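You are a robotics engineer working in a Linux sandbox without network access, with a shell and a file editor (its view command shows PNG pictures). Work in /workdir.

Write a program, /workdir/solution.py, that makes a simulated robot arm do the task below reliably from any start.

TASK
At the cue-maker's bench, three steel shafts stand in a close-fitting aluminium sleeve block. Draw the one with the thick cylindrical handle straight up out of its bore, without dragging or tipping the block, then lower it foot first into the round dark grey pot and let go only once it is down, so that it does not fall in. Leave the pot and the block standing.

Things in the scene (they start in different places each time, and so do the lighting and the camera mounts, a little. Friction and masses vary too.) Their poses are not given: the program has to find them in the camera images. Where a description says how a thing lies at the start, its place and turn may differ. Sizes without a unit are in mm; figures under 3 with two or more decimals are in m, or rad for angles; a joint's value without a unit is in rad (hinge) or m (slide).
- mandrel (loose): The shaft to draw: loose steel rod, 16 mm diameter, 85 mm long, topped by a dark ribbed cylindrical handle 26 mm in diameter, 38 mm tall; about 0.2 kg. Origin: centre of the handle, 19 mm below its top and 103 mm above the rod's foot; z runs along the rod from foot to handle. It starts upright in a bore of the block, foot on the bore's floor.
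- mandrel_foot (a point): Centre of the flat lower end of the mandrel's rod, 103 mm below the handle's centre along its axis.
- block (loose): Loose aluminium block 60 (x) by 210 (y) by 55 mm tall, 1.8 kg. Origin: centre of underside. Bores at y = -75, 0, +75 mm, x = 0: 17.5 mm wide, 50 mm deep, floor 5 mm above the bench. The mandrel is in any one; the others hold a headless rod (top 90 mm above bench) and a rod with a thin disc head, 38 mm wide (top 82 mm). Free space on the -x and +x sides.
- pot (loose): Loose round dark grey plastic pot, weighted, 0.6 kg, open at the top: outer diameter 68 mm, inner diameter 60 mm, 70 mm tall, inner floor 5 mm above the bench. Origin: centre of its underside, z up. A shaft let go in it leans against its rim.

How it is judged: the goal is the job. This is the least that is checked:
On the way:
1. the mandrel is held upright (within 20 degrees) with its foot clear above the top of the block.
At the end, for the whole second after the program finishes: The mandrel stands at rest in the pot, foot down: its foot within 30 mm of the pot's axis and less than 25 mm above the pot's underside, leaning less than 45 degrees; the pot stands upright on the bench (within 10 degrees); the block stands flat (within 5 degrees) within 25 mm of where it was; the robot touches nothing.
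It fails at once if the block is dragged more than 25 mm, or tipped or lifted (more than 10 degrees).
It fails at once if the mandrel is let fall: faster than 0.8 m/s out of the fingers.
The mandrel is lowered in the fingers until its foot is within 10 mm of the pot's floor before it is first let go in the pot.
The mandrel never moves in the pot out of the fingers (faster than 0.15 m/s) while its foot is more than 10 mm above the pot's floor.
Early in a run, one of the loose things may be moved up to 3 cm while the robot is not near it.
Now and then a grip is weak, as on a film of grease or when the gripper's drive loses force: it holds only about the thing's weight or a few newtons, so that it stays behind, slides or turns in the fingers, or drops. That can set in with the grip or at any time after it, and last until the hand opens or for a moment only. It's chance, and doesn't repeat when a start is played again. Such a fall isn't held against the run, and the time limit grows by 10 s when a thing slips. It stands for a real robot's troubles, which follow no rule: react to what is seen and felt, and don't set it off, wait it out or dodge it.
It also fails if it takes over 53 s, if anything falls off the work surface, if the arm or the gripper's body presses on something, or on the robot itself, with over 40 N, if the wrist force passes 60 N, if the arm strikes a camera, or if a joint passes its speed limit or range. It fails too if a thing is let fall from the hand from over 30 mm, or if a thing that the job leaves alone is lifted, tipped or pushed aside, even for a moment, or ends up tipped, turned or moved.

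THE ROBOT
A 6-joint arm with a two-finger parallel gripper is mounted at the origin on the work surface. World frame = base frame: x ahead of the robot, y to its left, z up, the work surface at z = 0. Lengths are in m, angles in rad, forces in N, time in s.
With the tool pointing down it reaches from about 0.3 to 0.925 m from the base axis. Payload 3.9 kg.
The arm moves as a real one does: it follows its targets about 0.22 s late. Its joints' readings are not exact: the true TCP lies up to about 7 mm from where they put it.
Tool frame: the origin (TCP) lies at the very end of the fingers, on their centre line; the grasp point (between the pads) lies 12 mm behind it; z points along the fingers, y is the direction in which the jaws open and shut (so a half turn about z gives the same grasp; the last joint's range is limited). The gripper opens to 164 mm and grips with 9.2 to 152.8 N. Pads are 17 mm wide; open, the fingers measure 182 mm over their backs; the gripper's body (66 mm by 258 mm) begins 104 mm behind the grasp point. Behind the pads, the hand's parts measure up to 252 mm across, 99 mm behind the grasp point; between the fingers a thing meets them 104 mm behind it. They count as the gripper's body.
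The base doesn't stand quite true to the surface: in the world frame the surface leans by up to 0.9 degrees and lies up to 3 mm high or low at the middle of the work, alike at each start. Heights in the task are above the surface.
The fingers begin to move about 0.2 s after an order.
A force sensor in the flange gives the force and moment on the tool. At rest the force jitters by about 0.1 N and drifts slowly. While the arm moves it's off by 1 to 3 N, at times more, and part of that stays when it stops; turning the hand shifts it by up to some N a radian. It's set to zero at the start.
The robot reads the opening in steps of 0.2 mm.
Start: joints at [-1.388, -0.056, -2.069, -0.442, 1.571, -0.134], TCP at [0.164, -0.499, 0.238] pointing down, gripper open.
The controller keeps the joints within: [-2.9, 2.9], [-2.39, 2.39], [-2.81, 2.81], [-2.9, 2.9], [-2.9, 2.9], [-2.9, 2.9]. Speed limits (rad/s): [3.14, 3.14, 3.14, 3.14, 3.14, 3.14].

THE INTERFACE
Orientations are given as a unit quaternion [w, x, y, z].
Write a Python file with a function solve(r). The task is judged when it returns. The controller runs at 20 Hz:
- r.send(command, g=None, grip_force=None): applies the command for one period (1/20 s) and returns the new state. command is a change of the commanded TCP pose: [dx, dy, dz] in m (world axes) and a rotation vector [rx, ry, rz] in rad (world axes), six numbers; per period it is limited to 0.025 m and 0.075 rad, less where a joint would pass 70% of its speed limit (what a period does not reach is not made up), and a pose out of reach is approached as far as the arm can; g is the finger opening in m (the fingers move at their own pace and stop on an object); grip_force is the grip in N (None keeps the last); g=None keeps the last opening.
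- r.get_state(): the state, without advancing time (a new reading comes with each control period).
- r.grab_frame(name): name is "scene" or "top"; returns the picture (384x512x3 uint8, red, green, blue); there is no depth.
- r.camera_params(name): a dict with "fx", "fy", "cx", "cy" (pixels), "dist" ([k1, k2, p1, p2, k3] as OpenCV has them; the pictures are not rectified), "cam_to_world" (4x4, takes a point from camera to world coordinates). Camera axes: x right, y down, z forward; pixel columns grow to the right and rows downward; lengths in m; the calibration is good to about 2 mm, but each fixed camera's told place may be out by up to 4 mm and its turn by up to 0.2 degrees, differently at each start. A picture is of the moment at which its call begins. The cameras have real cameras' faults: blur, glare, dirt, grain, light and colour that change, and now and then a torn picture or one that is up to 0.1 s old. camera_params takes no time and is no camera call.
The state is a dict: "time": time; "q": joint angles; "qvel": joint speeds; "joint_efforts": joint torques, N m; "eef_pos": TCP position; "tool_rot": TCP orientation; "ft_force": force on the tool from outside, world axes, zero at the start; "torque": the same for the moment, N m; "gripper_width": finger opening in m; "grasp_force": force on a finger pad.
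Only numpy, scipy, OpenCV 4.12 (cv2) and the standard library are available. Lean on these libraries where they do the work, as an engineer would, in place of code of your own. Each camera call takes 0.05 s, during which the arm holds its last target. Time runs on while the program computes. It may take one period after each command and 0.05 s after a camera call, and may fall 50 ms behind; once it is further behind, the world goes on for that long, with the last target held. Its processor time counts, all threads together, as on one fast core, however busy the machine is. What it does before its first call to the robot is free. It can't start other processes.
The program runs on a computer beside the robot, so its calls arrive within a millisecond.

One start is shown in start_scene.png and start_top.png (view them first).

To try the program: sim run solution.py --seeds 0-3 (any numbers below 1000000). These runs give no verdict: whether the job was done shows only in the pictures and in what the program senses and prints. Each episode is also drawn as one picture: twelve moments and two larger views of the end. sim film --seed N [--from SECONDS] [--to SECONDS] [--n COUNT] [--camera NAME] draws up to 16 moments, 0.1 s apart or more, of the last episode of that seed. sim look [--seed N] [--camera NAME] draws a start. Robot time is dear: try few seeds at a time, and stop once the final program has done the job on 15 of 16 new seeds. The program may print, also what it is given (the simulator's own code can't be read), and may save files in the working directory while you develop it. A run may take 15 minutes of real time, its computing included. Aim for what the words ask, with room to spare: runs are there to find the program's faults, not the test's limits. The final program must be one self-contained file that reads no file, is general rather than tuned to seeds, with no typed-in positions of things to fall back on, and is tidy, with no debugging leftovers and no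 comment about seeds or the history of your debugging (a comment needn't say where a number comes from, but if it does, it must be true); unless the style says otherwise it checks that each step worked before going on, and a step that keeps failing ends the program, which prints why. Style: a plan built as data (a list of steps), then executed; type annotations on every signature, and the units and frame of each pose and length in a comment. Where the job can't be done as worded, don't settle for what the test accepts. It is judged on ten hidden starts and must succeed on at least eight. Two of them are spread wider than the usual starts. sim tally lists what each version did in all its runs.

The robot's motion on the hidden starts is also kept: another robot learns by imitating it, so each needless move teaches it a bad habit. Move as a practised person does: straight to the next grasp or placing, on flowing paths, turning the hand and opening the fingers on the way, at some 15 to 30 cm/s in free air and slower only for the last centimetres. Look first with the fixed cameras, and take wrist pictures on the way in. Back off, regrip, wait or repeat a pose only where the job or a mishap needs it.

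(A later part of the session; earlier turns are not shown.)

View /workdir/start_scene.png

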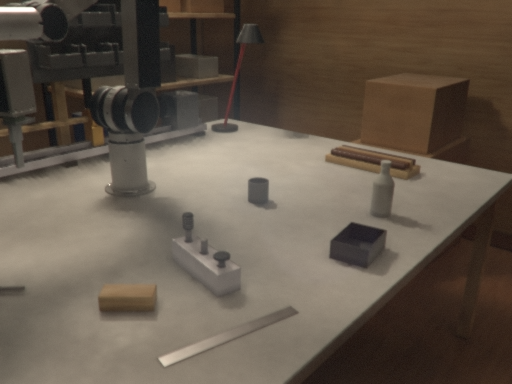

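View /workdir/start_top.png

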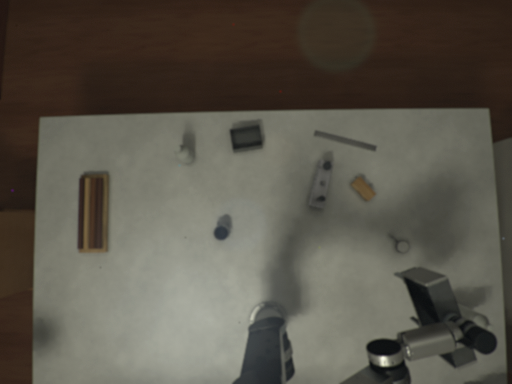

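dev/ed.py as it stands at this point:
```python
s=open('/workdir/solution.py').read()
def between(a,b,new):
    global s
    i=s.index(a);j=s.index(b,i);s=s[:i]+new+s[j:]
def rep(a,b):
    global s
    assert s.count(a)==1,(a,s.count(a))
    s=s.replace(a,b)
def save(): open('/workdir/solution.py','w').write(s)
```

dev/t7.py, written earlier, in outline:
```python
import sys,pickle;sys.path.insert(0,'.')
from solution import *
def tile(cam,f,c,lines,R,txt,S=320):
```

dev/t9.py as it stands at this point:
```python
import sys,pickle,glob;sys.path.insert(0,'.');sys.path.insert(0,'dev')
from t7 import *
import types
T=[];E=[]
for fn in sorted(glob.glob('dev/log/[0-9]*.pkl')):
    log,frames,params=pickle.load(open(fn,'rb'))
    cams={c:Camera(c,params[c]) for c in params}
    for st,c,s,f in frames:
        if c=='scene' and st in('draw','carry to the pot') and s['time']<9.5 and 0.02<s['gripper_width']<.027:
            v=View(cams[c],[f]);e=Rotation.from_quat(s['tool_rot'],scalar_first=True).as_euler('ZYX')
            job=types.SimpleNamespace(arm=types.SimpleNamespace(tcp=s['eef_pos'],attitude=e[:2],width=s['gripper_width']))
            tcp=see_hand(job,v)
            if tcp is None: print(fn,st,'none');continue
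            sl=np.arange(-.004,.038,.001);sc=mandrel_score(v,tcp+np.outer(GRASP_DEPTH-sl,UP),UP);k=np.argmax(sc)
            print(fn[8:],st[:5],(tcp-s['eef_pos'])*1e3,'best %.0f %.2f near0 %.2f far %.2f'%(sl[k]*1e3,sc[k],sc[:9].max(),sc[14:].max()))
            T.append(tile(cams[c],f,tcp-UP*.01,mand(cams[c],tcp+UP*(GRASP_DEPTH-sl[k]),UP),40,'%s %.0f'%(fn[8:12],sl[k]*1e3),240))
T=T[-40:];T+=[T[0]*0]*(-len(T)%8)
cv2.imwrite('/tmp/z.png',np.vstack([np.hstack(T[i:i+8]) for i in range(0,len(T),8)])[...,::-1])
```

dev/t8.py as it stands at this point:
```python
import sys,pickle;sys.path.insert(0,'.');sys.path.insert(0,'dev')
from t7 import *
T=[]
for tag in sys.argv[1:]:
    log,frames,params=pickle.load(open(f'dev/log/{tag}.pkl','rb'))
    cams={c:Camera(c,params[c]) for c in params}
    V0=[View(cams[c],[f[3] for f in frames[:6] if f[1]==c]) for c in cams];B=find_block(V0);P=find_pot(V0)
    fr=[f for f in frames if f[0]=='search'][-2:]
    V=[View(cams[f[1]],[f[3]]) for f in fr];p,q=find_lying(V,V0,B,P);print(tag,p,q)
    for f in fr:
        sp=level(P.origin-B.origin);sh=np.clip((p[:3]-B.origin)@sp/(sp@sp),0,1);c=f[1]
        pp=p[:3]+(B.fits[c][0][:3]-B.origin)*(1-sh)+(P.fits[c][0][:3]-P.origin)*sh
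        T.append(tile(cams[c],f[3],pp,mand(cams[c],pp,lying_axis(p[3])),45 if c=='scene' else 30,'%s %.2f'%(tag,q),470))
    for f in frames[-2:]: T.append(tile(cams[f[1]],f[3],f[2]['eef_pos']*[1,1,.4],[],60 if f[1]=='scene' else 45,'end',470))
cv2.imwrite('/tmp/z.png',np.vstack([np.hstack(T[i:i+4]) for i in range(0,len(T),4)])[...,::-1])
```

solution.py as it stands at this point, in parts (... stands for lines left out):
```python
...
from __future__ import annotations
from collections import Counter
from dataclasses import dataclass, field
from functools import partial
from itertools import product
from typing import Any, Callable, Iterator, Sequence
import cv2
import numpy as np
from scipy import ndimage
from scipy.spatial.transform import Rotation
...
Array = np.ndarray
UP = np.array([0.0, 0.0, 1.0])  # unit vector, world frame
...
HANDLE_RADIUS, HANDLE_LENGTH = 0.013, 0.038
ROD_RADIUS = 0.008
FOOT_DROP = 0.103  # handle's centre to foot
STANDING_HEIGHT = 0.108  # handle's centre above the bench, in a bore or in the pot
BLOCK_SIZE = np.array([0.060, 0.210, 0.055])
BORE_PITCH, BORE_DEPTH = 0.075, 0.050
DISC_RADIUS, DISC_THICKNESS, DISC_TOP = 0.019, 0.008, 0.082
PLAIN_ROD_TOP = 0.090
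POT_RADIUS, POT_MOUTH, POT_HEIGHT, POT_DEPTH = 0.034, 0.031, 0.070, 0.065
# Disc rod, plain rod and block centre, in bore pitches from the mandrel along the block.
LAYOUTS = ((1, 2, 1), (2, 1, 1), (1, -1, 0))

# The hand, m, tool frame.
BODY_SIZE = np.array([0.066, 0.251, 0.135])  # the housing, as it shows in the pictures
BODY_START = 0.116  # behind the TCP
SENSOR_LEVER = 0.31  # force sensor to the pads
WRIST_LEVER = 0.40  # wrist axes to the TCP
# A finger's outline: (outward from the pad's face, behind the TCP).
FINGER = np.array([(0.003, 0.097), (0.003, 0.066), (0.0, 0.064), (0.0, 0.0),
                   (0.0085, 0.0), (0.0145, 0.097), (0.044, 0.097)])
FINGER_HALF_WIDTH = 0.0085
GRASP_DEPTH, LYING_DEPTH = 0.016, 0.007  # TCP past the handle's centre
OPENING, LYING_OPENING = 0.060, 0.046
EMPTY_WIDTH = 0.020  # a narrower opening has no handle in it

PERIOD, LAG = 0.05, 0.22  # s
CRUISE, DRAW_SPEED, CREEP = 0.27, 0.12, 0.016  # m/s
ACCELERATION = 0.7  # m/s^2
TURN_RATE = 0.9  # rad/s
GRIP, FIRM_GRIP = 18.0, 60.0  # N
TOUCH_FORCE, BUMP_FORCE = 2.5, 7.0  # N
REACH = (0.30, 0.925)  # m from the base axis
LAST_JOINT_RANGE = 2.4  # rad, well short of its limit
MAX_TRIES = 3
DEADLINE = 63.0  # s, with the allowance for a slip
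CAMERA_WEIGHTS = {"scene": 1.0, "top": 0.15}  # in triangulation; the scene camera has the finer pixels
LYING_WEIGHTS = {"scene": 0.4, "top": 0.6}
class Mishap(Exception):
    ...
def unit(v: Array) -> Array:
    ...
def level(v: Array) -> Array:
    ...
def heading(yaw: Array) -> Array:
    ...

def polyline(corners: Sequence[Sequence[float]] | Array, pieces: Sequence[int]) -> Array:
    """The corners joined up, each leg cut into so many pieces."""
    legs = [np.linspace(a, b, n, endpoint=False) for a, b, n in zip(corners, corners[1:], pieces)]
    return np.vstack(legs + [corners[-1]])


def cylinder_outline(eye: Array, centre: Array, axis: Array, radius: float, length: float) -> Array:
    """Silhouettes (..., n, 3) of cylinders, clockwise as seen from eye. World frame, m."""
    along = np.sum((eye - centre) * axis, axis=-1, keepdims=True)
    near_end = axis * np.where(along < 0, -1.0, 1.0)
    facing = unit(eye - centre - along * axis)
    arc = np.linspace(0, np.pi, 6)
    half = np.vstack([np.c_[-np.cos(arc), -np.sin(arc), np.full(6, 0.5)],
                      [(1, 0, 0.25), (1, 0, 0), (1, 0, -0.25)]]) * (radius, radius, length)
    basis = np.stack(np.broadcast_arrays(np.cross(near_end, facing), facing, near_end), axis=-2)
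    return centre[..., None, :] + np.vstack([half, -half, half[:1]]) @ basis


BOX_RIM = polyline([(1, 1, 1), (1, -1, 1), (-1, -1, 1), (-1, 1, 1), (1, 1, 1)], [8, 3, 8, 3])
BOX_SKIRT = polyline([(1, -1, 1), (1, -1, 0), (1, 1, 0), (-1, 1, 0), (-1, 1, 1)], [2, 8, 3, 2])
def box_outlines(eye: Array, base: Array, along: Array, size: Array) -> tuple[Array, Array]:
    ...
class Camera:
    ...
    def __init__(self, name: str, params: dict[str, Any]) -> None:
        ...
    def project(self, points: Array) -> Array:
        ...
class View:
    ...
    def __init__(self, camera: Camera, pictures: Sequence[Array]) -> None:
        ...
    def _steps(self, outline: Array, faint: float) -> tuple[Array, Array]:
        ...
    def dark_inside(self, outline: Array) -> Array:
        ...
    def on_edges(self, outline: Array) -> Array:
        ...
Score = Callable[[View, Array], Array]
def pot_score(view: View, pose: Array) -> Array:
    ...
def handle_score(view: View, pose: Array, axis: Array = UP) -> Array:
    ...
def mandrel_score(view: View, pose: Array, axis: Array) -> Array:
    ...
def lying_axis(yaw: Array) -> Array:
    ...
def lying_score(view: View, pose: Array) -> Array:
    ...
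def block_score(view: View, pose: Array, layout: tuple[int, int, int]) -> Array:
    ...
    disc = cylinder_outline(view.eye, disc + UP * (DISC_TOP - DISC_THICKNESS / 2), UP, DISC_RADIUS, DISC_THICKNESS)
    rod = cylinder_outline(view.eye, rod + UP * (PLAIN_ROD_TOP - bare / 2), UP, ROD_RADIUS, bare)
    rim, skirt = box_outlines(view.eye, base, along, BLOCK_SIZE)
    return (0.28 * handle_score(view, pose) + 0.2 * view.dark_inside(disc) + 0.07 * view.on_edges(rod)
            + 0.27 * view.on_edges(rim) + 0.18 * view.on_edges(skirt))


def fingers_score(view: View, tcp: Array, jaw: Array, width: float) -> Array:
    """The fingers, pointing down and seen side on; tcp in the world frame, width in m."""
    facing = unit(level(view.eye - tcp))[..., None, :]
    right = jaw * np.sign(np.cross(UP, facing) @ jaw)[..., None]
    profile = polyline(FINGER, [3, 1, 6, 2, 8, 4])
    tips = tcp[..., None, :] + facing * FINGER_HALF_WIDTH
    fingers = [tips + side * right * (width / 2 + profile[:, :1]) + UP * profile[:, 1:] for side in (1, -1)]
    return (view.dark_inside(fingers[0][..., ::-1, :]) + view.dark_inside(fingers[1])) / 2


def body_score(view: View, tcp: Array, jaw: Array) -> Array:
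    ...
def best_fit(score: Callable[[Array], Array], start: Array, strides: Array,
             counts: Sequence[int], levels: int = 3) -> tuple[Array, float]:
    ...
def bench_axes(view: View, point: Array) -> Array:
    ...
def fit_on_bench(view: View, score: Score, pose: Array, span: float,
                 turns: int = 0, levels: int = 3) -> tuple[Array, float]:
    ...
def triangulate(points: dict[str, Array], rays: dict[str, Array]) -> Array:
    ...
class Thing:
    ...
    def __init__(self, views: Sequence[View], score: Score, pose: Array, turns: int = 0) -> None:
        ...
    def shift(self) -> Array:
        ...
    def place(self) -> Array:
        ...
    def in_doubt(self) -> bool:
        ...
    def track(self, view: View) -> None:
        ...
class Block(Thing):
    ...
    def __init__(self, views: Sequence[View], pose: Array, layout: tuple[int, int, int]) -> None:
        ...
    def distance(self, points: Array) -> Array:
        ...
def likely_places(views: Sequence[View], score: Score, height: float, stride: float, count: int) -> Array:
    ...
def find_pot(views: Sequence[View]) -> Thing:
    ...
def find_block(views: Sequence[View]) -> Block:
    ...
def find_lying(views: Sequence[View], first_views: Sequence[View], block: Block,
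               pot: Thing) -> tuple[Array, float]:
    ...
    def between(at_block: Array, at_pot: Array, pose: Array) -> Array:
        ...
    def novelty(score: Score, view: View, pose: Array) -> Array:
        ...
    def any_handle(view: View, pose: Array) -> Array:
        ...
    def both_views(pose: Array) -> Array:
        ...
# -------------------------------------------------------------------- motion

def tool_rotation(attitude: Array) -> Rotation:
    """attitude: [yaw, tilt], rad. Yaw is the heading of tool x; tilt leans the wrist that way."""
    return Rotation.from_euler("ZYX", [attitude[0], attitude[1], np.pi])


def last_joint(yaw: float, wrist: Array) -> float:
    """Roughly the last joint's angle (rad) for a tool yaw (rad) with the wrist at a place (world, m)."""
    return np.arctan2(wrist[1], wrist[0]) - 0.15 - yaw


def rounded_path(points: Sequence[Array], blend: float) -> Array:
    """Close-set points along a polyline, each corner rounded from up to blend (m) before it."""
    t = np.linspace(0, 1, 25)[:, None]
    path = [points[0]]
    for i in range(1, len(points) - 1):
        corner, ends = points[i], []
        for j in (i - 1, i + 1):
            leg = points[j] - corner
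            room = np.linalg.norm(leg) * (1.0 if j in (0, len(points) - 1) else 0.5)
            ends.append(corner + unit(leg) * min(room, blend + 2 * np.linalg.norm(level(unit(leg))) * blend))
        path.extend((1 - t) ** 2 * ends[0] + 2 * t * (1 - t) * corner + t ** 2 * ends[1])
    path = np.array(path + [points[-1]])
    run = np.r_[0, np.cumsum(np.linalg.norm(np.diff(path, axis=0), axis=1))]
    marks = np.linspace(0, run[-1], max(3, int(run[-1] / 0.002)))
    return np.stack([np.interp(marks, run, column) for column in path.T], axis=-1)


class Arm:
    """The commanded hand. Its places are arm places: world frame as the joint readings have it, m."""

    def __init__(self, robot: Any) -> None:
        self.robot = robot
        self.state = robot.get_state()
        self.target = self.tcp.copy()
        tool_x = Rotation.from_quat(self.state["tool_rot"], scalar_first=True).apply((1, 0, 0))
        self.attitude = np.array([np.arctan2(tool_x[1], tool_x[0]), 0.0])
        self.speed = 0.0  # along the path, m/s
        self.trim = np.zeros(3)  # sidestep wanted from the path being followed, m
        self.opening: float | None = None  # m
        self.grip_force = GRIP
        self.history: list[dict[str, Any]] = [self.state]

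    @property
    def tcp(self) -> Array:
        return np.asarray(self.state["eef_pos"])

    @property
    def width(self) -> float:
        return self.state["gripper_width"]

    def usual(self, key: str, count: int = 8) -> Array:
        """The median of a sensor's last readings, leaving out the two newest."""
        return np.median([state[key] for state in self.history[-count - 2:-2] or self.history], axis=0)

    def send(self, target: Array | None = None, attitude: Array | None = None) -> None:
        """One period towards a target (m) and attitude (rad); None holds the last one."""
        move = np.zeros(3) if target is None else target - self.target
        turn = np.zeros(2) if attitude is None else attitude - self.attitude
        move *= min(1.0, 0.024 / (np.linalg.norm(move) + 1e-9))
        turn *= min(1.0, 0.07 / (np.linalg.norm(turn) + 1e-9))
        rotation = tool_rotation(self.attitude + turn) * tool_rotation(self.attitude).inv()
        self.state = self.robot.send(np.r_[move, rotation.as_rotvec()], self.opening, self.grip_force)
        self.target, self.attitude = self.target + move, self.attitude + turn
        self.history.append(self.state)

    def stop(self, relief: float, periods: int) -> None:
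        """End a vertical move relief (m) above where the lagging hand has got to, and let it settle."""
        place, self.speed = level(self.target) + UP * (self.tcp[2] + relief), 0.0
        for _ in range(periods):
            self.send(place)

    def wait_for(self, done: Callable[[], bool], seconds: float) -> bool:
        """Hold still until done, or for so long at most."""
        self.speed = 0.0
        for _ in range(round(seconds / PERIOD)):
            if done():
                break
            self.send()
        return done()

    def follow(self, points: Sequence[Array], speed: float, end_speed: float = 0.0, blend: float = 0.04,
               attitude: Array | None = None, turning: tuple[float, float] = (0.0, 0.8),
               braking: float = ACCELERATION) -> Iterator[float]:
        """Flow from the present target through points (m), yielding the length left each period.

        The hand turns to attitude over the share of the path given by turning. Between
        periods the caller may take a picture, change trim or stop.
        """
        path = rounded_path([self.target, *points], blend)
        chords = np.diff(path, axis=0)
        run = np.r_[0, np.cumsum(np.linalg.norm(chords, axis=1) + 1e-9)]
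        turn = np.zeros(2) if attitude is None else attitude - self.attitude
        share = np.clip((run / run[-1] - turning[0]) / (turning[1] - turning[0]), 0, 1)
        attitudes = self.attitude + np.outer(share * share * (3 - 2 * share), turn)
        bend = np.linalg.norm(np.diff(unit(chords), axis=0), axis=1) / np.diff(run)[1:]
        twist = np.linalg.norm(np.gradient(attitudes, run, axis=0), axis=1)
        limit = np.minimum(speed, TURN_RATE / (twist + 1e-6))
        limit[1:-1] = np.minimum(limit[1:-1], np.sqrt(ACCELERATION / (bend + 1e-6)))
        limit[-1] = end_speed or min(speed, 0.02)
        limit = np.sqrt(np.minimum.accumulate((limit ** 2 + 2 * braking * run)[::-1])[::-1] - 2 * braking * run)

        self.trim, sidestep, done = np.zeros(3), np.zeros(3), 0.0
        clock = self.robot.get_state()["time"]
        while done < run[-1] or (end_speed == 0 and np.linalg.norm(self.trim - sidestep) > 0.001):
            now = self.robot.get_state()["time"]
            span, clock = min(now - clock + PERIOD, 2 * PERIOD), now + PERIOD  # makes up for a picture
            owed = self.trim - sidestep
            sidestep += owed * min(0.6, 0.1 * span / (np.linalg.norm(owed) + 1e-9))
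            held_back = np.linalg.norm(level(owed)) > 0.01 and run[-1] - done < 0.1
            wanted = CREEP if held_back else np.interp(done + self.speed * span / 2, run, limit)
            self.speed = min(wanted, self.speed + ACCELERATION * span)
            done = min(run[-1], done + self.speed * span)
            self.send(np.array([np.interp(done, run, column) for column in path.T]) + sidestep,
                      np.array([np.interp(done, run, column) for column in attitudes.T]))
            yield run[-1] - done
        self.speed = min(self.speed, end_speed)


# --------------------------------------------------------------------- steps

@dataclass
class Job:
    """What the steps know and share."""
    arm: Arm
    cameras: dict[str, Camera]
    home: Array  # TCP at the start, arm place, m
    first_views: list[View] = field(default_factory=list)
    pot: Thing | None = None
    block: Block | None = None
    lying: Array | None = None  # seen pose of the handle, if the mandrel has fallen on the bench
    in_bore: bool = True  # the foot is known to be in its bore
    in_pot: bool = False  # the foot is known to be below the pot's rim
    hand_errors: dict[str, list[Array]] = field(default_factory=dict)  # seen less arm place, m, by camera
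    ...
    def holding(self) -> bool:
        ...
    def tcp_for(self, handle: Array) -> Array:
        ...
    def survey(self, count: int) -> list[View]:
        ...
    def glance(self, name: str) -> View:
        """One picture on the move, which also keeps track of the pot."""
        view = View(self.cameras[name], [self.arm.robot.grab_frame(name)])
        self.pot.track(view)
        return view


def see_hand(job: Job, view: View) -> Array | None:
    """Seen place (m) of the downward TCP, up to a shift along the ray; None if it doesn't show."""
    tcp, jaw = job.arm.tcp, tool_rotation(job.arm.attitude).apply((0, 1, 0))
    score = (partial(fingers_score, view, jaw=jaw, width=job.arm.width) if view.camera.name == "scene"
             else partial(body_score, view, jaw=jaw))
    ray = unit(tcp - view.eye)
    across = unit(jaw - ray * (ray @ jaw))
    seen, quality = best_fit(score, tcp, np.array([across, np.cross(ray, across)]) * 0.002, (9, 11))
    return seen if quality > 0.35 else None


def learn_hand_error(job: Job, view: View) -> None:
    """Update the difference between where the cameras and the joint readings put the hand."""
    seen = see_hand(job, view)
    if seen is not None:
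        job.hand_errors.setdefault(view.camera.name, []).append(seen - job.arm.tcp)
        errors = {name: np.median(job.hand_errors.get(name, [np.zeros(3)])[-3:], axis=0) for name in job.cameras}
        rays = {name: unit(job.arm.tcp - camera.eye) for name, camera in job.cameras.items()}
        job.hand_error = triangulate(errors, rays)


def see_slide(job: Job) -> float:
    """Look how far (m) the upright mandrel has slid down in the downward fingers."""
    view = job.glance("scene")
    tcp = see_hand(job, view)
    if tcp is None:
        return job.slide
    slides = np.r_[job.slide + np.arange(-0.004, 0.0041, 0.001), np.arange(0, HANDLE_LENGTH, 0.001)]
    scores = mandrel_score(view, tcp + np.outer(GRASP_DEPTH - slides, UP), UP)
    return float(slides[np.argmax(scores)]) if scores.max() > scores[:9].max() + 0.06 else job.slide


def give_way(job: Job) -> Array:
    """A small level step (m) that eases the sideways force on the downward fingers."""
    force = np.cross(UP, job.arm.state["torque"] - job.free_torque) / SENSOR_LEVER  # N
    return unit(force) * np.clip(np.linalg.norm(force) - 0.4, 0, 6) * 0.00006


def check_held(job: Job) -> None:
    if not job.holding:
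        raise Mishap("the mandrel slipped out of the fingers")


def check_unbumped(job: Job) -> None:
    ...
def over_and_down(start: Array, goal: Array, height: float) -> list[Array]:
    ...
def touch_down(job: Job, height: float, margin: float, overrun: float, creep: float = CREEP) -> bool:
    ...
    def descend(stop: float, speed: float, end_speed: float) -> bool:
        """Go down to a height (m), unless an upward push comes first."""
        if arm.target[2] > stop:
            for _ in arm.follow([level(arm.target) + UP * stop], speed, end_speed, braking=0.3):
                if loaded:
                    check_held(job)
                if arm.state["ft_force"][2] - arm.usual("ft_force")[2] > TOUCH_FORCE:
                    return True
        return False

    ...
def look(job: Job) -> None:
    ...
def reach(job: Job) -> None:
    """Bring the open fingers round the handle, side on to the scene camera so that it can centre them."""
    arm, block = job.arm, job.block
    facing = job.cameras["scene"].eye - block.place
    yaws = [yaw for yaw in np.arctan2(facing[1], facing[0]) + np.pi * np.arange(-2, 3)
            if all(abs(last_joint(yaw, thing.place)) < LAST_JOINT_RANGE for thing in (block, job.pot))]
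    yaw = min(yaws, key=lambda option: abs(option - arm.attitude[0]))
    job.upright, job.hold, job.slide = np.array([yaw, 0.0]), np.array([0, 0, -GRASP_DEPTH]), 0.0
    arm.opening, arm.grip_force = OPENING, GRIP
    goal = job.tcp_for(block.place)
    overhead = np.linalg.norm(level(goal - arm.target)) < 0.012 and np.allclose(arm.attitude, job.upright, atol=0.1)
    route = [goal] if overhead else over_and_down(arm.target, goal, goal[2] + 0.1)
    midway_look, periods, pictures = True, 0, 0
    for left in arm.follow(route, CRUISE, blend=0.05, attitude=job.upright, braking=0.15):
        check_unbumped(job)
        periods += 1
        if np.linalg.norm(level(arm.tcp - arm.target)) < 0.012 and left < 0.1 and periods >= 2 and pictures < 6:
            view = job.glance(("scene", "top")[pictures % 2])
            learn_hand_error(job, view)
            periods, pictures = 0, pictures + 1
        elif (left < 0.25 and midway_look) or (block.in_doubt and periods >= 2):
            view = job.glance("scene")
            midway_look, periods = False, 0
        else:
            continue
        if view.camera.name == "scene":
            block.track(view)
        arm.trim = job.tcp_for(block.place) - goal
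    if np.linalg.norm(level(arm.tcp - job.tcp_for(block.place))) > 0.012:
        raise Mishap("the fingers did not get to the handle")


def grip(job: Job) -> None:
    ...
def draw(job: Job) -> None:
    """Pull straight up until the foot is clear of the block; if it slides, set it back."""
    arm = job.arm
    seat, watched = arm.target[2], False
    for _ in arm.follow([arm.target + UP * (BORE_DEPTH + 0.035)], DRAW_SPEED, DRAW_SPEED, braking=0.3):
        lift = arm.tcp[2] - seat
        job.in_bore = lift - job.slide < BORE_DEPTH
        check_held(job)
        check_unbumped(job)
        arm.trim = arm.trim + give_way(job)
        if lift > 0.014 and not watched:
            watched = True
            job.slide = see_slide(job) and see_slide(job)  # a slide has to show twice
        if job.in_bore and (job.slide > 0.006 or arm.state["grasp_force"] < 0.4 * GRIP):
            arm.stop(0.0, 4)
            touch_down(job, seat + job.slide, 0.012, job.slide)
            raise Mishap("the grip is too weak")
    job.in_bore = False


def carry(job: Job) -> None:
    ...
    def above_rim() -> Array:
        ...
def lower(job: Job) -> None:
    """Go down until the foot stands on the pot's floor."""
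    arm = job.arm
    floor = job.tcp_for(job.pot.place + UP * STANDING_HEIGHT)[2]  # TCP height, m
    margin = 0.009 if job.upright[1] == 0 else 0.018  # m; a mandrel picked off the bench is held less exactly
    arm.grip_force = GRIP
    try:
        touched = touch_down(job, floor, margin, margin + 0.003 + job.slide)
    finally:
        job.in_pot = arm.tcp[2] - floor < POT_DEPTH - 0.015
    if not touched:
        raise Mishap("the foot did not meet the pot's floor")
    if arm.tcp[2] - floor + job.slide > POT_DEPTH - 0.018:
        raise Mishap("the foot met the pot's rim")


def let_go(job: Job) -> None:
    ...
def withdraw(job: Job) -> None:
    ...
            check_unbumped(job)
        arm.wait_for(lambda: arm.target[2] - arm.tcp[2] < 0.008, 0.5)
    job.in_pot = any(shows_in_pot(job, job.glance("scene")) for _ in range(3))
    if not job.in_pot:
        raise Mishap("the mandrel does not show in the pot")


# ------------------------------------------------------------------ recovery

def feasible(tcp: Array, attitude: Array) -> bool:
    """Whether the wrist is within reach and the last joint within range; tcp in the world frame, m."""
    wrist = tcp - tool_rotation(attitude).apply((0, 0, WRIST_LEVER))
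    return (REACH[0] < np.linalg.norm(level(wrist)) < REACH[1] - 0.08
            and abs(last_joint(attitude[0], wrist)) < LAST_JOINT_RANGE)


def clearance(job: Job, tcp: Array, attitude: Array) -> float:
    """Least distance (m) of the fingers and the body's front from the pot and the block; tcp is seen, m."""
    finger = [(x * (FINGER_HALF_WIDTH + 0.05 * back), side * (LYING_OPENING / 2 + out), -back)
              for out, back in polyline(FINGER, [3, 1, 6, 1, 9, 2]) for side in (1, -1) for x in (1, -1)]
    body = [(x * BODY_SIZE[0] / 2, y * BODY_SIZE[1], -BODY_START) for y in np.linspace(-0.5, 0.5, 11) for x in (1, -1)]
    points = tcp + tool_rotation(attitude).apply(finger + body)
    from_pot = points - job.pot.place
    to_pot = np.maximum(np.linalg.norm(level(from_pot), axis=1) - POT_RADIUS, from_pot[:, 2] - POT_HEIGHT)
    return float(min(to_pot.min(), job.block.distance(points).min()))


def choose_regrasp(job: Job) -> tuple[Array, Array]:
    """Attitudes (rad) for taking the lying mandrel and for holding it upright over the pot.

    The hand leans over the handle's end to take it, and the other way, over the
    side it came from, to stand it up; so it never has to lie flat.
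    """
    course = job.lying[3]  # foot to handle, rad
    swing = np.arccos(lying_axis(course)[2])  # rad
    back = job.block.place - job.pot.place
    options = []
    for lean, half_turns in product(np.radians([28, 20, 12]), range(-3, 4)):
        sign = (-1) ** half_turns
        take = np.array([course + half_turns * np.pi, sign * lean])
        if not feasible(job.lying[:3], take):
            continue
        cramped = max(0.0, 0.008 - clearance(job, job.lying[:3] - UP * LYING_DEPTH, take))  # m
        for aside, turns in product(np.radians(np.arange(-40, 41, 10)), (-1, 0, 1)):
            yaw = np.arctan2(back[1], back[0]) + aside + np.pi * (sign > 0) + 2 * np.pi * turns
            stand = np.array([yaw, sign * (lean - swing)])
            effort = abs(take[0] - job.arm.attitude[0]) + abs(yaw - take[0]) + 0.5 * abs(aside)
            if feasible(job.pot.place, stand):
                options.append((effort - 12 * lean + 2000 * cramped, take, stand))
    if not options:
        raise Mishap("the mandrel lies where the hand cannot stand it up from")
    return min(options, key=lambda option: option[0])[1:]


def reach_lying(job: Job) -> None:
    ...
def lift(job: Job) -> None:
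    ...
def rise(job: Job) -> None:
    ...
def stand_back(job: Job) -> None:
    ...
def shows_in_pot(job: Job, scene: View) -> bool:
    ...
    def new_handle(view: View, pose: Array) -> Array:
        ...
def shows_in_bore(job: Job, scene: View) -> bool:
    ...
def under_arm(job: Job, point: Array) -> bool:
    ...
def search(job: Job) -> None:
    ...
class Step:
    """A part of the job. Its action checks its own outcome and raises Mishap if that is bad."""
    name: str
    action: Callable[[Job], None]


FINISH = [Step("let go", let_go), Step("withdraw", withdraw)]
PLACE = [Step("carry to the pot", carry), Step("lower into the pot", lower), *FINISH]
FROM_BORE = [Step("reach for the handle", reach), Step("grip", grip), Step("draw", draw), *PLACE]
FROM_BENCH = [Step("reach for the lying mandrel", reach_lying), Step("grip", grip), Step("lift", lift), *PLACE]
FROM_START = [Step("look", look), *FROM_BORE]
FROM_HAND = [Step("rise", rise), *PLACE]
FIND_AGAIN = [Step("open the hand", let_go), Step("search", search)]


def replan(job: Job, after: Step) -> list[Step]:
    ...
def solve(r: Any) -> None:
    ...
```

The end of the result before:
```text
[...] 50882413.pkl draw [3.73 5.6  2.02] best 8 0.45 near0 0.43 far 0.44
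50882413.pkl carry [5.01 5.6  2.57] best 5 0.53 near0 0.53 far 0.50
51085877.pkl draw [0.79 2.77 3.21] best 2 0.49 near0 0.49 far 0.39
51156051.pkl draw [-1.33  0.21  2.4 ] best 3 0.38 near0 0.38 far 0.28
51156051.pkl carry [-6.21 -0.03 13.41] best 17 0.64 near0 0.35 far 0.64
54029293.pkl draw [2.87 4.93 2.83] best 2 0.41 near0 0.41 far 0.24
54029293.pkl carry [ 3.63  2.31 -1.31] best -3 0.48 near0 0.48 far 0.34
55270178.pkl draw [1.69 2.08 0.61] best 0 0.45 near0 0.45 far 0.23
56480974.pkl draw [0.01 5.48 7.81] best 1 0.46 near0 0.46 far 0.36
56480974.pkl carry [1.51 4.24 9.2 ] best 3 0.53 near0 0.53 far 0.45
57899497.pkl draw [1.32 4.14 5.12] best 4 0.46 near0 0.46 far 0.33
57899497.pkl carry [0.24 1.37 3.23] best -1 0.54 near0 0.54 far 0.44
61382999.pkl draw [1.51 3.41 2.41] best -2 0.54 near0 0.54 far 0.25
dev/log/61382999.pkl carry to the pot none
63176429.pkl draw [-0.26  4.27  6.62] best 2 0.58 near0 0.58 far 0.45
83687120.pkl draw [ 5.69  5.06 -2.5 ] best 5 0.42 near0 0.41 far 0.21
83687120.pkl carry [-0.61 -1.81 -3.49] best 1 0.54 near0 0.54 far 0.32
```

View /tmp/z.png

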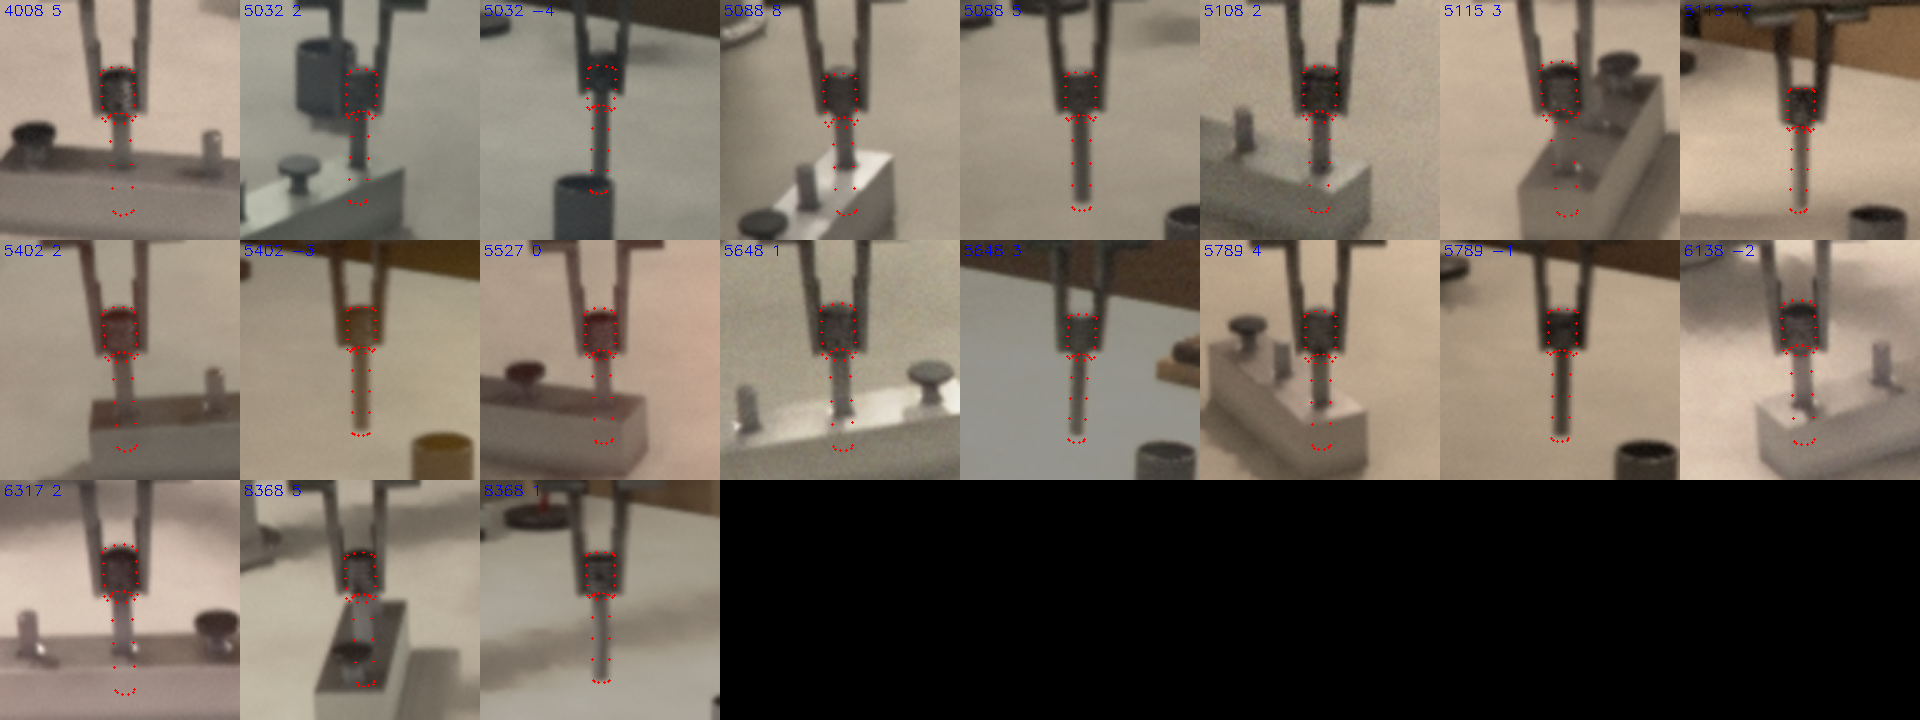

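```bash
cd /workdir; cat > dev/kin.py <<'E'
import pickle,glob,numpy as np
from scipy.optimize import least_squares
from scipy.spatial.transform import Rotation as Ro
np.set_printoptions(precision=3,suppress=True,linewidth=200)
S=[l[4] for f in glob.glob('dev/log/[0-9]*.pkl') for l in pickle.load(open(f,'rb'))[0][::5]]
q=np.array([s['q'] for s in S]);P=np.array([s['eef_pos'] for s in S]);R=Ro.from_quat([s['tool_rot'] for s in S],scalar_first=True).as_matrix()
r=np.c_[np.cos(q[:,0]),np.sin(q[:,0]),0*q[:,0]];n=np.c_[-r[:,1],r[:,0],0*q[:,0]];U=np.tile([0,0,1.],(len(q),1))
a=np.cross(R[:,:,2],n);a/=np.linalg.norm(a,axis=1,keepdims=True);print((a*r).sum(1).min())
best=[]
for s2 in(1,-1):
  for s3 in (1,-1):
    t2=s2*q[:,1];t3=t2+s3*q[:,2];v=lambda t:(r*np.sin(t)[:,None]+U*np.cos(t)[:,None])
    A=np.stack([U,v(t2),v(t3),n,a,R[:,:,2]],-1).reshape(-1,6);x=np.linalg.lstsq(A,P.ravel(),rcond=None)[0];print(s2,s3,x,np.abs(A@x-P.ravel()).max());best.append((np.abs(A@x-P.ravel()).max(),x))
x=min(best,key=lambda b:b[0])[1]
W2=P-x[5]*R[:,:,2];W1=W2-x[4]*a
for i in list(np.argsort(W1[:,2])[:40:5])+list(np.argsort((W1*r).sum(1))[:20:5]): print(q[i],P[i],'W1 r,z',(W1[i]@r[i]).round(3),W1[i,2].round(3))
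e=Ro.from_matrix(R).as_euler('ZYX');d=(np.arctan2(W2[:,1],W2[:,0])-.15-e[:,0]-q[:,5]+np.pi)%(2*np.pi)-np.pi;print(d.min(),d.max())
E
python3 dev/kin.py
```

```text
0.8207004656507909
1 1 [0.138 0.318 0.01  0.07  0.514 0.27 ] 0.2016671833450478
1 -1 [0.274 0.423 0.356 0.07  0.223 0.305] 7.771561172376096e-16
-1 1 [ 0.69  -0.249  0.058  0.07   0.561  0.244] 0.21847835637257215
-1 -1 [ 0.657 -0.258  0.002  0.07   0.514  0.239] 0.23802352685399586
[-0.066  0.611 -2.407 -1.409  2.597  1.525] [0.524 0.297 0.101] W1 r,z 0.287 0.267
[-0.066  0.587 -2.407 -1.384  2.593  1.525] [0.524 0.297 0.106] W1 r,z 0.287 0.274
[ 0.207  0.636 -2.167 -1.234  1.082  1.569] [0.595 0.05  0.009] W1 r,z 0.369 0.278
[ 0.207  0.621 -2.166 -1.218  1.082  1.568] [0.595 0.051 0.015] W1 r,z 0.369 0.284
[-0.066  0.531 -2.405 -1.326  2.593  1.525] [0.524 0.297 0.122] W1 r,z 0.287 0.29
[ 0.063  0.574 -2.199 -1.159  1.084  1.662] [ 0.572 -0.036  0.018] W1 r,z 0.358 0.297
[ 0.207  0.512 -2.155 -1.098  1.083  1.568] [0.596 0.051 0.057] W1 r,z 0.37 0.326
[ 0.207  0.444 -2.14  -1.015  1.083  1.569] [0.595 0.051 0.084] W1 r,z 0.37 0.354
[-0.527 -0.169 -2.467 -0.919  1.41   0.648] [ 0.417 -0.218  0.2  ] W1 r,z 0.194 0.454
[-0.312 -0.141 -2.441 -0.905  1.379  0.786] [ 0.458 -0.135  0.199] W1 r,z 0.206 0.455
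[-0.91  -0.237 -2.293 -0.534  1.571 -0.058] [ 0.333 -0.314  0.225] W1 r,z 0.215 0.519
[-0.608 -0.262 -2.232 -0.4    1.571  1.521] [ 0.402 -0.194  0.238] W1 r,z 0.218 0.544
-0.12282414214688941 0.2514754752920143
```

```bash
cd /workdir; python3 - <<'E'
import sys;sys.path.insert(0,'dev')
from ed import *
between("def last_joint","def rounded_path",'''def base_swing(wrist: Array) -> float:
    """The first joint's angle (rad) for a place of the wrist (world, m)."""
    return np.arctan2(wrist[1], wrist[0]) - np.arcsin(WRIST_OFFSET / max(np.hypot(*wrist[:2]), WRIST_OFFSET))


def feasible(tcp: Array, attitude: Array) -> bool:
    """Whether the arm takes a pose (world, m; rad) with ease, the forearm's end well above the bench."""
    tool = tool_rotation(attitude).apply((0, 0, 1))
    wrist = tcp - tool * WRIST_LEVER
    swing = base_swing(wrist)
    link = np.cross(tool, heading(swing + np.pi / 2))  # vanishes where the wrist is singular
    forearm_end = wrist - unit(link) * WRIST_LINK
    out, height = forearm_end @ heading(swing), forearm_end[2]  # m
    return bool(np.linalg.norm(link) > 0.33 and height > 0.21 and 0.15 < out < 0.72
                and abs(swing - attitude[0]) < LAST_JOINT_RANGE)


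''')
i=__import__('ed').s.index("# ------------------------------------------------------------------ recovery")
import ed
a=ed.s.index("def feasible",i);b=ed.s.index("def clearance");ed.s=ed.s[:a]+ed.s[b:]
rep("abs(last_joint(yaw, thing.place)) <","abs(base_swing(thing.place) - yaw) <")
rep("WRIST_LEVER = 0.40  # wrist axes to the TCP\n","")
rep("PERIOD, LAG","""# The arm, m, fitted to its joint and pose readings.
WRIST_LEVER = 0.305  # TCP to the wrist, where the last two axes cross
WRIST_LINK = 0.223  # wrist to the forearm's end
WRIST_OFFSET = 0.070  # wrist to the left of the arm's plane

PERIOD, LAG""")
rep("TURN_RATE = 0.9","TURN_RATE = 0.8")
rep("0.27, 0.12, 0.016","0.27, 0.12, 0.013")
rep("np.arange(-40, 41, 10)","np.arange(-50, 51, 10)")
rep("0.5 * abs(aside)","1.5 * abs(aside)")
rep("0.009 if job.upright","0.008 if job.upright")
rep("CREEP / 2","0.6 * CREEP")
rep("speed, end_speed, braking=0.3):\n                if loaded","speed, end_speed, braking=0.2):\n                if loaded")
between("def see_slide","def give_way",'''def see_slide(job: Job) -> float:
    """Look how far (m) the upright mandrel has slid down in the downward fingers.

    Fingers and mandrel are fitted together, and a change has to show clearly.
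    """
    arm, view = job.arm, job.glance("scene")
    jaw, stride = tool_rotation(arm.attitude).apply((0, 1, 0)), 0.002  # m
    rows, slides = 17, np.arange(19) * stride
    tcps = (arm.tcp + job.hand_error + np.arange(-12, 13)[:, None, None] * stride * jaw
            + (rows // 2 - np.arange(rows + len(slides)))[:, None] * stride * UP)
    fingers = fingers_score(view, tcps[:, :rows], jaw, arm.width)
    mandrel = mandrel_score(view, tcps + UP * GRASP_DEPTH, UP)
    scores = np.array([np.max(fingers + mandrel[:, n:n + rows]) for n in range(len(slides))])
    clear = scores.max() > scores[np.abs(slides - job.slide) < 0.005].max() + 0.07
    return float(slides[np.argmax(scores)]) if clear else job.slide


''')
between("def see_hand","def see_slide",'''def learn_hand_error(job: Job, view: View) -> None:
    """Fit the downward hand to a view; update how far it is seen from where the joint readings put it."""
    tcp, jaw = job.arm.tcp, tool_rotation(job.arm.attitude).apply((0, 1, 0))
    name, rays = view.camera.name, {name: unit(tcp - camera.eye) for name, camera in job.cameras.items()}
    score = (partial(fingers_score, view, jaw=jaw, width=job.arm.width) if name == "scene"
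             else partial(body_score, view, jaw=jaw))
    across = unit(jaw - rays[name] * (rays[name] @ jaw))
    seen, quality = best_fit(score, tcp, np.array([across, np.cross(rays[name], across)]) * 0.002, (9, 9))
    if quality > 0.3:
        job.hand_errors.setdefault(name, []).append(seen - tcp)
        errors = {name: np.median(job.hand_errors.get(name, [np.zeros(3)])[-3:], axis=0) for name in rays}
        job.hand_error = triangulate(errors, rays)


''')
rep("    seat, watched = arm.target[2], False\n","    seat, watched = arm.target[2], job.set_back  # the pictures alone call for one regrip at most\n")
rep("            arm.stop(0.0, 4)\n","            job.set_back = True\n            arm.stop(0.0, 4)\n")
rep("    hand_errors: dict","    set_back: bool = False  # it has been set back in its bore for a new grip\n    hand_errors: dict")
save()
E
cat > dev/t9.py <<'E'
import sys,pickle,glob,time;sys.path.insert(0,'.')
from solution import *
import types,solution,inspect
np.set_printoptions(precision=2,suppress=True,linewidth=200)
src=inspect.getsource(see_slide).replace("    clear =","    print('%5.2f'%(scores[3:].max()-scores[:3].max()),scores[::2]-scores.max(),end=' ')\n    clear =");exec(src)
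for fn in sorted(glob.glob('dev/log/[0-9]*.pkl')):
    log,frames,params=pickle.load(open(fn,'rb'))
    cams={c:Camera(c,params[c]) for c in params}
    job=types.SimpleNamespace(cameras=cams,hand_errors={},hand_error=np.zeros(3),slide=0.)
    for st,c,s,f in frames:
        v=View(cams[c],[f]);e=Rotation.from_quat(s['tool_rot'],scalar_first=True).as_euler('ZYX')
        job.arm=types.SimpleNamespace(tcp=s['eef_pos'],attitude=e[:2],width=s['gripper_width']);job.glance=lambda n:v
        if st=='reach for the handle' and s['eef_pos'][2]<.16: learn_hand_error(job,v)
        if c=='scene' and st in('draw','carry to the pot') and abs(e[1])<.01 and 0.02<s['gripper_width']<.028:
            print(fn[8:16],st[:5],'%.1f'%s['time'],end=' ');t=time.time();print(see_slide(job),'%.3f'%(time.time()-t))
E
python3 dev/t9.py
```

```text
40080152 draw 4.7  0.00 [-0.03 -0.   -0.01 -0.03 -0.05 -0.1  -0.17 -0.26 -0.29 -0.3 ] 0.0 0.004
40080152 carry 6.9  0.15 [-0.15 -0.15 -0.05 -0.   -0.   -0.07 -0.13 -0.12 -0.12 -0.15] 0.014 0.004
50321433 draw 5.5 -0.01 [-0.01 -0.   -0.02 -0.04 -0.09 -0.1  -0.1  -0.12 -0.15 -0.19] 0.0 0.005
50321433 carry 6.8 -0.01 [ 0.   -0.02 -0.01 -0.03 -0.09 -0.1  -0.12 -0.1  -0.08 -0.1 ] 0.0 0.005
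50882413 draw 4.4  0.00 [-0.01 -0.   -0.   -0.01 -0.05 -0.1  -0.16 -0.18 -0.2  -0.23] 0.0 0.005
50882413 carry 5.9 -0.00 [-0.01  0.   -0.01 -0.03 -0.06 -0.09 -0.12 -0.14 -0.16 -0.2 ] 0.0 0.005
51085877 draw 4.9 -0.02 [-0.   -0.   -0.04 -0.08 -0.14 -0.23 -0.25 -0.28 -0.3  -0.34] 0.0 0.004
51156051 draw 4.3 -0.01 [-0.02 -0.   -0.03 -0.06 -0.1  -0.17 -0.23 -0.29 -0.35 -0.35] 0.0 0.004
51156051 carry 7.0  0.07 [-0.07 -0.07 -0.04  0.   -0.   -0.05 -0.11 -0.19 -0.22 -0.25] 0.0 0.004
54029293 draw 4.7 -0.02 [-0.01 -0.01 -0.04 -0.06 -0.1  -0.19 -0.18 -0.22 -0.24 -0.29] 0.0 0.005
54029293 carry 6.6  0.01 [-0.01 -0.07 -0.01 -0.   -0.03 -0.12 -0.15 -0.16 -0.15 -0.15] 0.0 0.005
55270178 draw 4.8 -0.03 [ 0.   -0.01 -0.03 -0.07 -0.12 -0.21 -0.27 -0.29 -0.32 -0.37] 0.0 0.003
56480974 draw 4.7 -0.03 [ 0.   -0.01 -0.06 -0.08 -0.14 -0.21 -0.22 -0.21 -0.21 -0.25] 0.0 0.003
56480974 carry 7.0 -0.01 [-0.01  0.   -0.03 -0.05 -0.08 -0.13 -0.17 -0.2  -0.23 -0.26] 0.0 0.003
57899497 draw 4.9 -0.01 [-0.02  0.   -0.03 -0.05 -0.12 -0.19 -0.2  -0.22 -0.22 -0.22] 0.0 0.005
57899497 carry 6.4 -0.07 [ 0.   -0.03 -0.09 -0.08 -0.12 -0.18 -0.21 -0.25 -0.27 -0.24] 0.0 0.005
61382999 draw 4.5 -0.05 [ 0.   -0.03 -0.08 -0.14 -0.23 -0.28 -0.29 -0.32 -0.37 -0.4 ] 0.0 0.004
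61382999 carry 6.8  0.01 [-0.06 -0.01 -0.   -0.03 -0.11 -0.19 -0.19 -0.22 -0.24 -0.26] 0.0 0.004
63176429 draw 4.8 -0.03 [-0.   -0.01 -0.05 -0.09 -0.17 -0.23 -0.28 -0.33 -0.36 -0.45] 0.0 0.003
83687120 draw 4.5  0.00 [-0.01 -0.   -0.01 -0.05 -0.1  -0.2  -0.28 -0.28 -0.29 -0.33] 0.0 0.004
83687120 carry 6.1 -0.01 [-0.   -0.01 -0.01 -0.03 -0.05 -0.17 -0.24 -0.24 -0.26 -0.29] 0.0 0.003
```

```bash
cd /workdir; sed -i 's/np.arange(-12, 13)\[:, None, None\]/np.arange(-20, 21)[:, None, None]/; s/rows, slides = 17,/rows, slides = 23,/' solution.py; python3 dev/t9.py | grep carry
python3 - <<'E'
import sys,pickle;sys.path.insert(0,'.');sys.path.insert(0,'dev')
from t7 import *
T=[]
for tag in (40080152,51156051,61382999,54029293):
    log,frames,params=pickle.load(open(f'dev/log/{tag}.pkl','rb'));cam=Camera('scene',params['scene'])
    st,c,s,f=[f for f in frames if f[0]=='carry to the pot' and f[1]=='scene'][-1]
    T.append(tile(cam,f,s['eef_pos'],mand(cam,s['eef_pos']+UP*.016,UP),50,str(tag),450))
cv2.imwrite('/tmp/z.png',np.hstack(T)[...,::-1])
E
```

View /tmp/z.png

```text
40080152 carry 6.9  0.15 [-0.15 -0.15 -0.05 -0.   -0.   -0.07 -0.13 -0.12 -0.12 -0.15] 0.014 0.006
50321433 carry 6.8 -0.01 [ 0.   -0.02 -0.01 -0.03 -0.09 -0.1  -0.09 -0.08 -0.08 -0.1 ] 0.0 0.006
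50882413 carry 5.9 -0.00 [-0.01  0.   -0.01 -0.03 -0.06 -0.09 -0.12 -0.14 -0.16 -0.2 ] 0.0 0.006
51156051 carry 7.0  0.07 [-0.07 -0.07 -0.04  0.   -0.   -0.05 -0.11 -0.18 -0.22 -0.25] 0.0 0.006
54029293 carry 6.6  0.01 [-0.01 -0.07 -0.01 -0.   -0.03 -0.12 -0.15 -0.16 -0.15 -0.15] 0.0 0.006
56480974 carry 7.0 -0.01 [-0.01  0.   -0.03 -0.05 -0.08 -0.13 -0.17 -0.2  -0.23 -0.26] 0.0 0.006
57899497 carry 6.4 -0.07 [ 0.   -0.03 -0.09 -0.08 -0.12 -0.18 -0.19 -0.16 -0.22 -0.24] 0.0 0.006
61382999 carry 6.8  0.01 [-0.06 -0.01 -0.   -0.03 -0.11 -0.17 -0.17 -0.22 -0.24 -0.26] 0.0 0.006
83687120 carry 6.1 -0.01 [-0.   -0.01 -0.01 -0.03 -0.05 -0.17 -0.18 -0.19 -0.26 -0.29] 0.0 0.007
```

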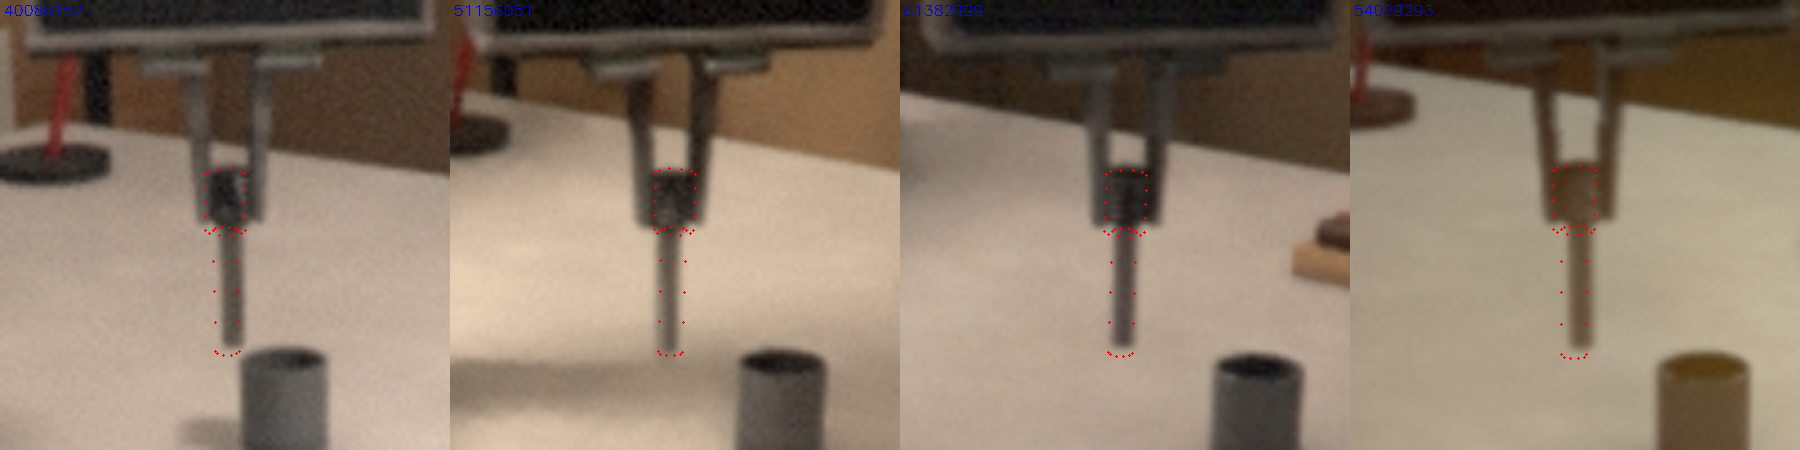

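```bash
cd /workdir; python3 - <<'E'
import sys;sys.path.insert(0,'dev')
from ed import *
between("# A finger's outline","FINGER_HALF_WIDTH","""# A finger's outline, measured in the pictures: (outward from the pad's face, behind the TCP).
FINGER_CORNERS = np.array([(0.003, 0.097), (0.003, 0.066), (0.0, 0.064), (0.0, 0.0),
                           (0.0085, 0.0), (0.0145, 0.097), (0.044, 0.097)])
""")
rep('''def cylinder_outline(''','''FINGER = polyline(FINGER_CORNERS, [3, 1, 6, 2, 8, 4])
FINGERTIP = FINGER[10:15]  # its end and the last of its back


def cylinder_outline(''')
rep("jaw: Array, width: float) -> Array:","jaw: Array, width: float, profile: Array = FINGER) -> Array:")
rep("    profile = polyline(FINGER, [3, 1, 6, 2, 8, 4])\n","")
rep("in polyline(FINGER, [3, 1, 6, 1, 9, 2])","in FINGER")
rep("tcps[:, :rows], jaw, arm.width)","tcps[:, :rows], jaw, arm.width, FINGERTIP)")
rep("np.arange(-20, 21)[:, None, None]","np.arange(-15, 16)[:, None, None]")
rep("rows, slides = 23,","rows, slides = 19,")
rep("Fingers and mandrel are fitted","Fingertips and mandrel are fitted")
save()
E
python3 dev/t9.py
```

```text
40080152 draw 4.7 -0.03 [-0.   -0.01 -0.05 -0.1  -0.19 -0.19 -0.2  -0.23 -0.27 -0.33] 0.0 0.003
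40080152 carry 6.9 -0.03 [ 0.   -0.   -0.05 -0.13 -0.17 -0.19 -0.2  -0.25 -0.29 -0.31] 0.0 0.003
50321433 draw 5.5 -0.03 [ 0.   -0.01 -0.05 -0.07 -0.07 -0.07 -0.09 -0.13 -0.18 -0.18] 0.0 0.003
50321433 carry 6.8 -0.05 [ 0.   -0.02 -0.08 -0.09 -0.11 -0.14 -0.16 -0.2  -0.22 -0.2 ] 0.0 0.003
50882413 draw 4.4  0.00 [-0.01 -0.   -0.   -0.01 -0.05 -0.13 -0.18 -0.18 -0.21 -0.26] 0.0 0.003
50882413 carry 5.9 -0.01 [-0.02  0.   -0.02 -0.05 -0.1  -0.13 -0.13 -0.16 -0.21 -0.24] 0.0 0.003
51085877 draw 4.9 -0.03 [-0.   -0.   -0.04 -0.11 -0.16 -0.17 -0.21 -0.28 -0.31 -0.36] 0.0 0.003
51156051 draw 4.3 -0.04 [-0.01 -0.01 -0.04 -0.11 -0.09 -0.09 -0.08 -0.11 -0.32 -0.34] 0.0 0.003
51156051 carry 7.0 -0.00 [-0.03  0.   -0.02 -0.08 -0.13 -0.14 -0.14 -0.19 -0.28 -0.31] 0.0 0.003
54029293 draw 4.7 -0.01 [-0.02  0.   -0.04 -0.11 -0.18 -0.19 -0.18 -0.22 -0.29 -0.33] 0.0 0.003
54029293 carry 6.6 -0.02 [-0.01 -0.01 -0.05 -0.12 -0.13 -0.15 -0.16 -0.16 -0.18 -0.18] 0.0 0.003
55270178 draw 4.8 -0.05 [ 0.   -0.03 -0.08 -0.16 -0.18 -0.21 -0.28 -0.34 -0.42 -0.42] 0.0 0.005
56480974 draw 4.7 -0.03 [-0.   -0.   -0.05 -0.11 -0.19 -0.21 -0.22 -0.21 -0.23 -0.27] 0.0 0.005
56480974 carry 7.0 -0.00 [-0.01  0.   -0.02 -0.07 -0.12 -0.15 -0.16 -0.19 -0.22 -0.25] 0.0 0.005
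57899497 draw 4.9 -0.00 [-0.04  0.   -0.02 -0.09 -0.15 -0.17 -0.17 -0.2  -0.23 -0.22] 0.0 0.005
57899497 carry 6.4 -0.02 [-0.02  0.   -0.04 -0.11 -0.13 -0.19 -0.22 -0.25 -0.26 -0.26] 0.0 0.005
61382999 draw 4.5 -0.07 [ 0.   -0.04 -0.11 -0.2  -0.24 -0.27 -0.29 -0.33 -0.43 -0.41] 0.0 0.005
61382999 carry 6.8 -0.05 [ 0.   -0.03 -0.08 -0.17 -0.18 -0.2  -0.28 -0.31 -0.33 -0.37] 0.0 0.005
63176429 draw 4.8 -0.05 [ 0.   -0.02 -0.08 -0.16 -0.2  -0.22 -0.3  -0.37 -0.45 -0.46] 0.0 0.003
83687120 draw 4.5 -0.00 [-0.01  0.   -0.03 -0.09 -0.15 -0.18 -0.21 -0.28 -0.3  -0.36] 0.0 0.003
83687120 carry 6.1 -0.05 [-0.   -0.02 -0.09 -0.17 -0.17 -0.17 -0.19 -0.32 -0.34 -0.34] 0.0 0.003
```

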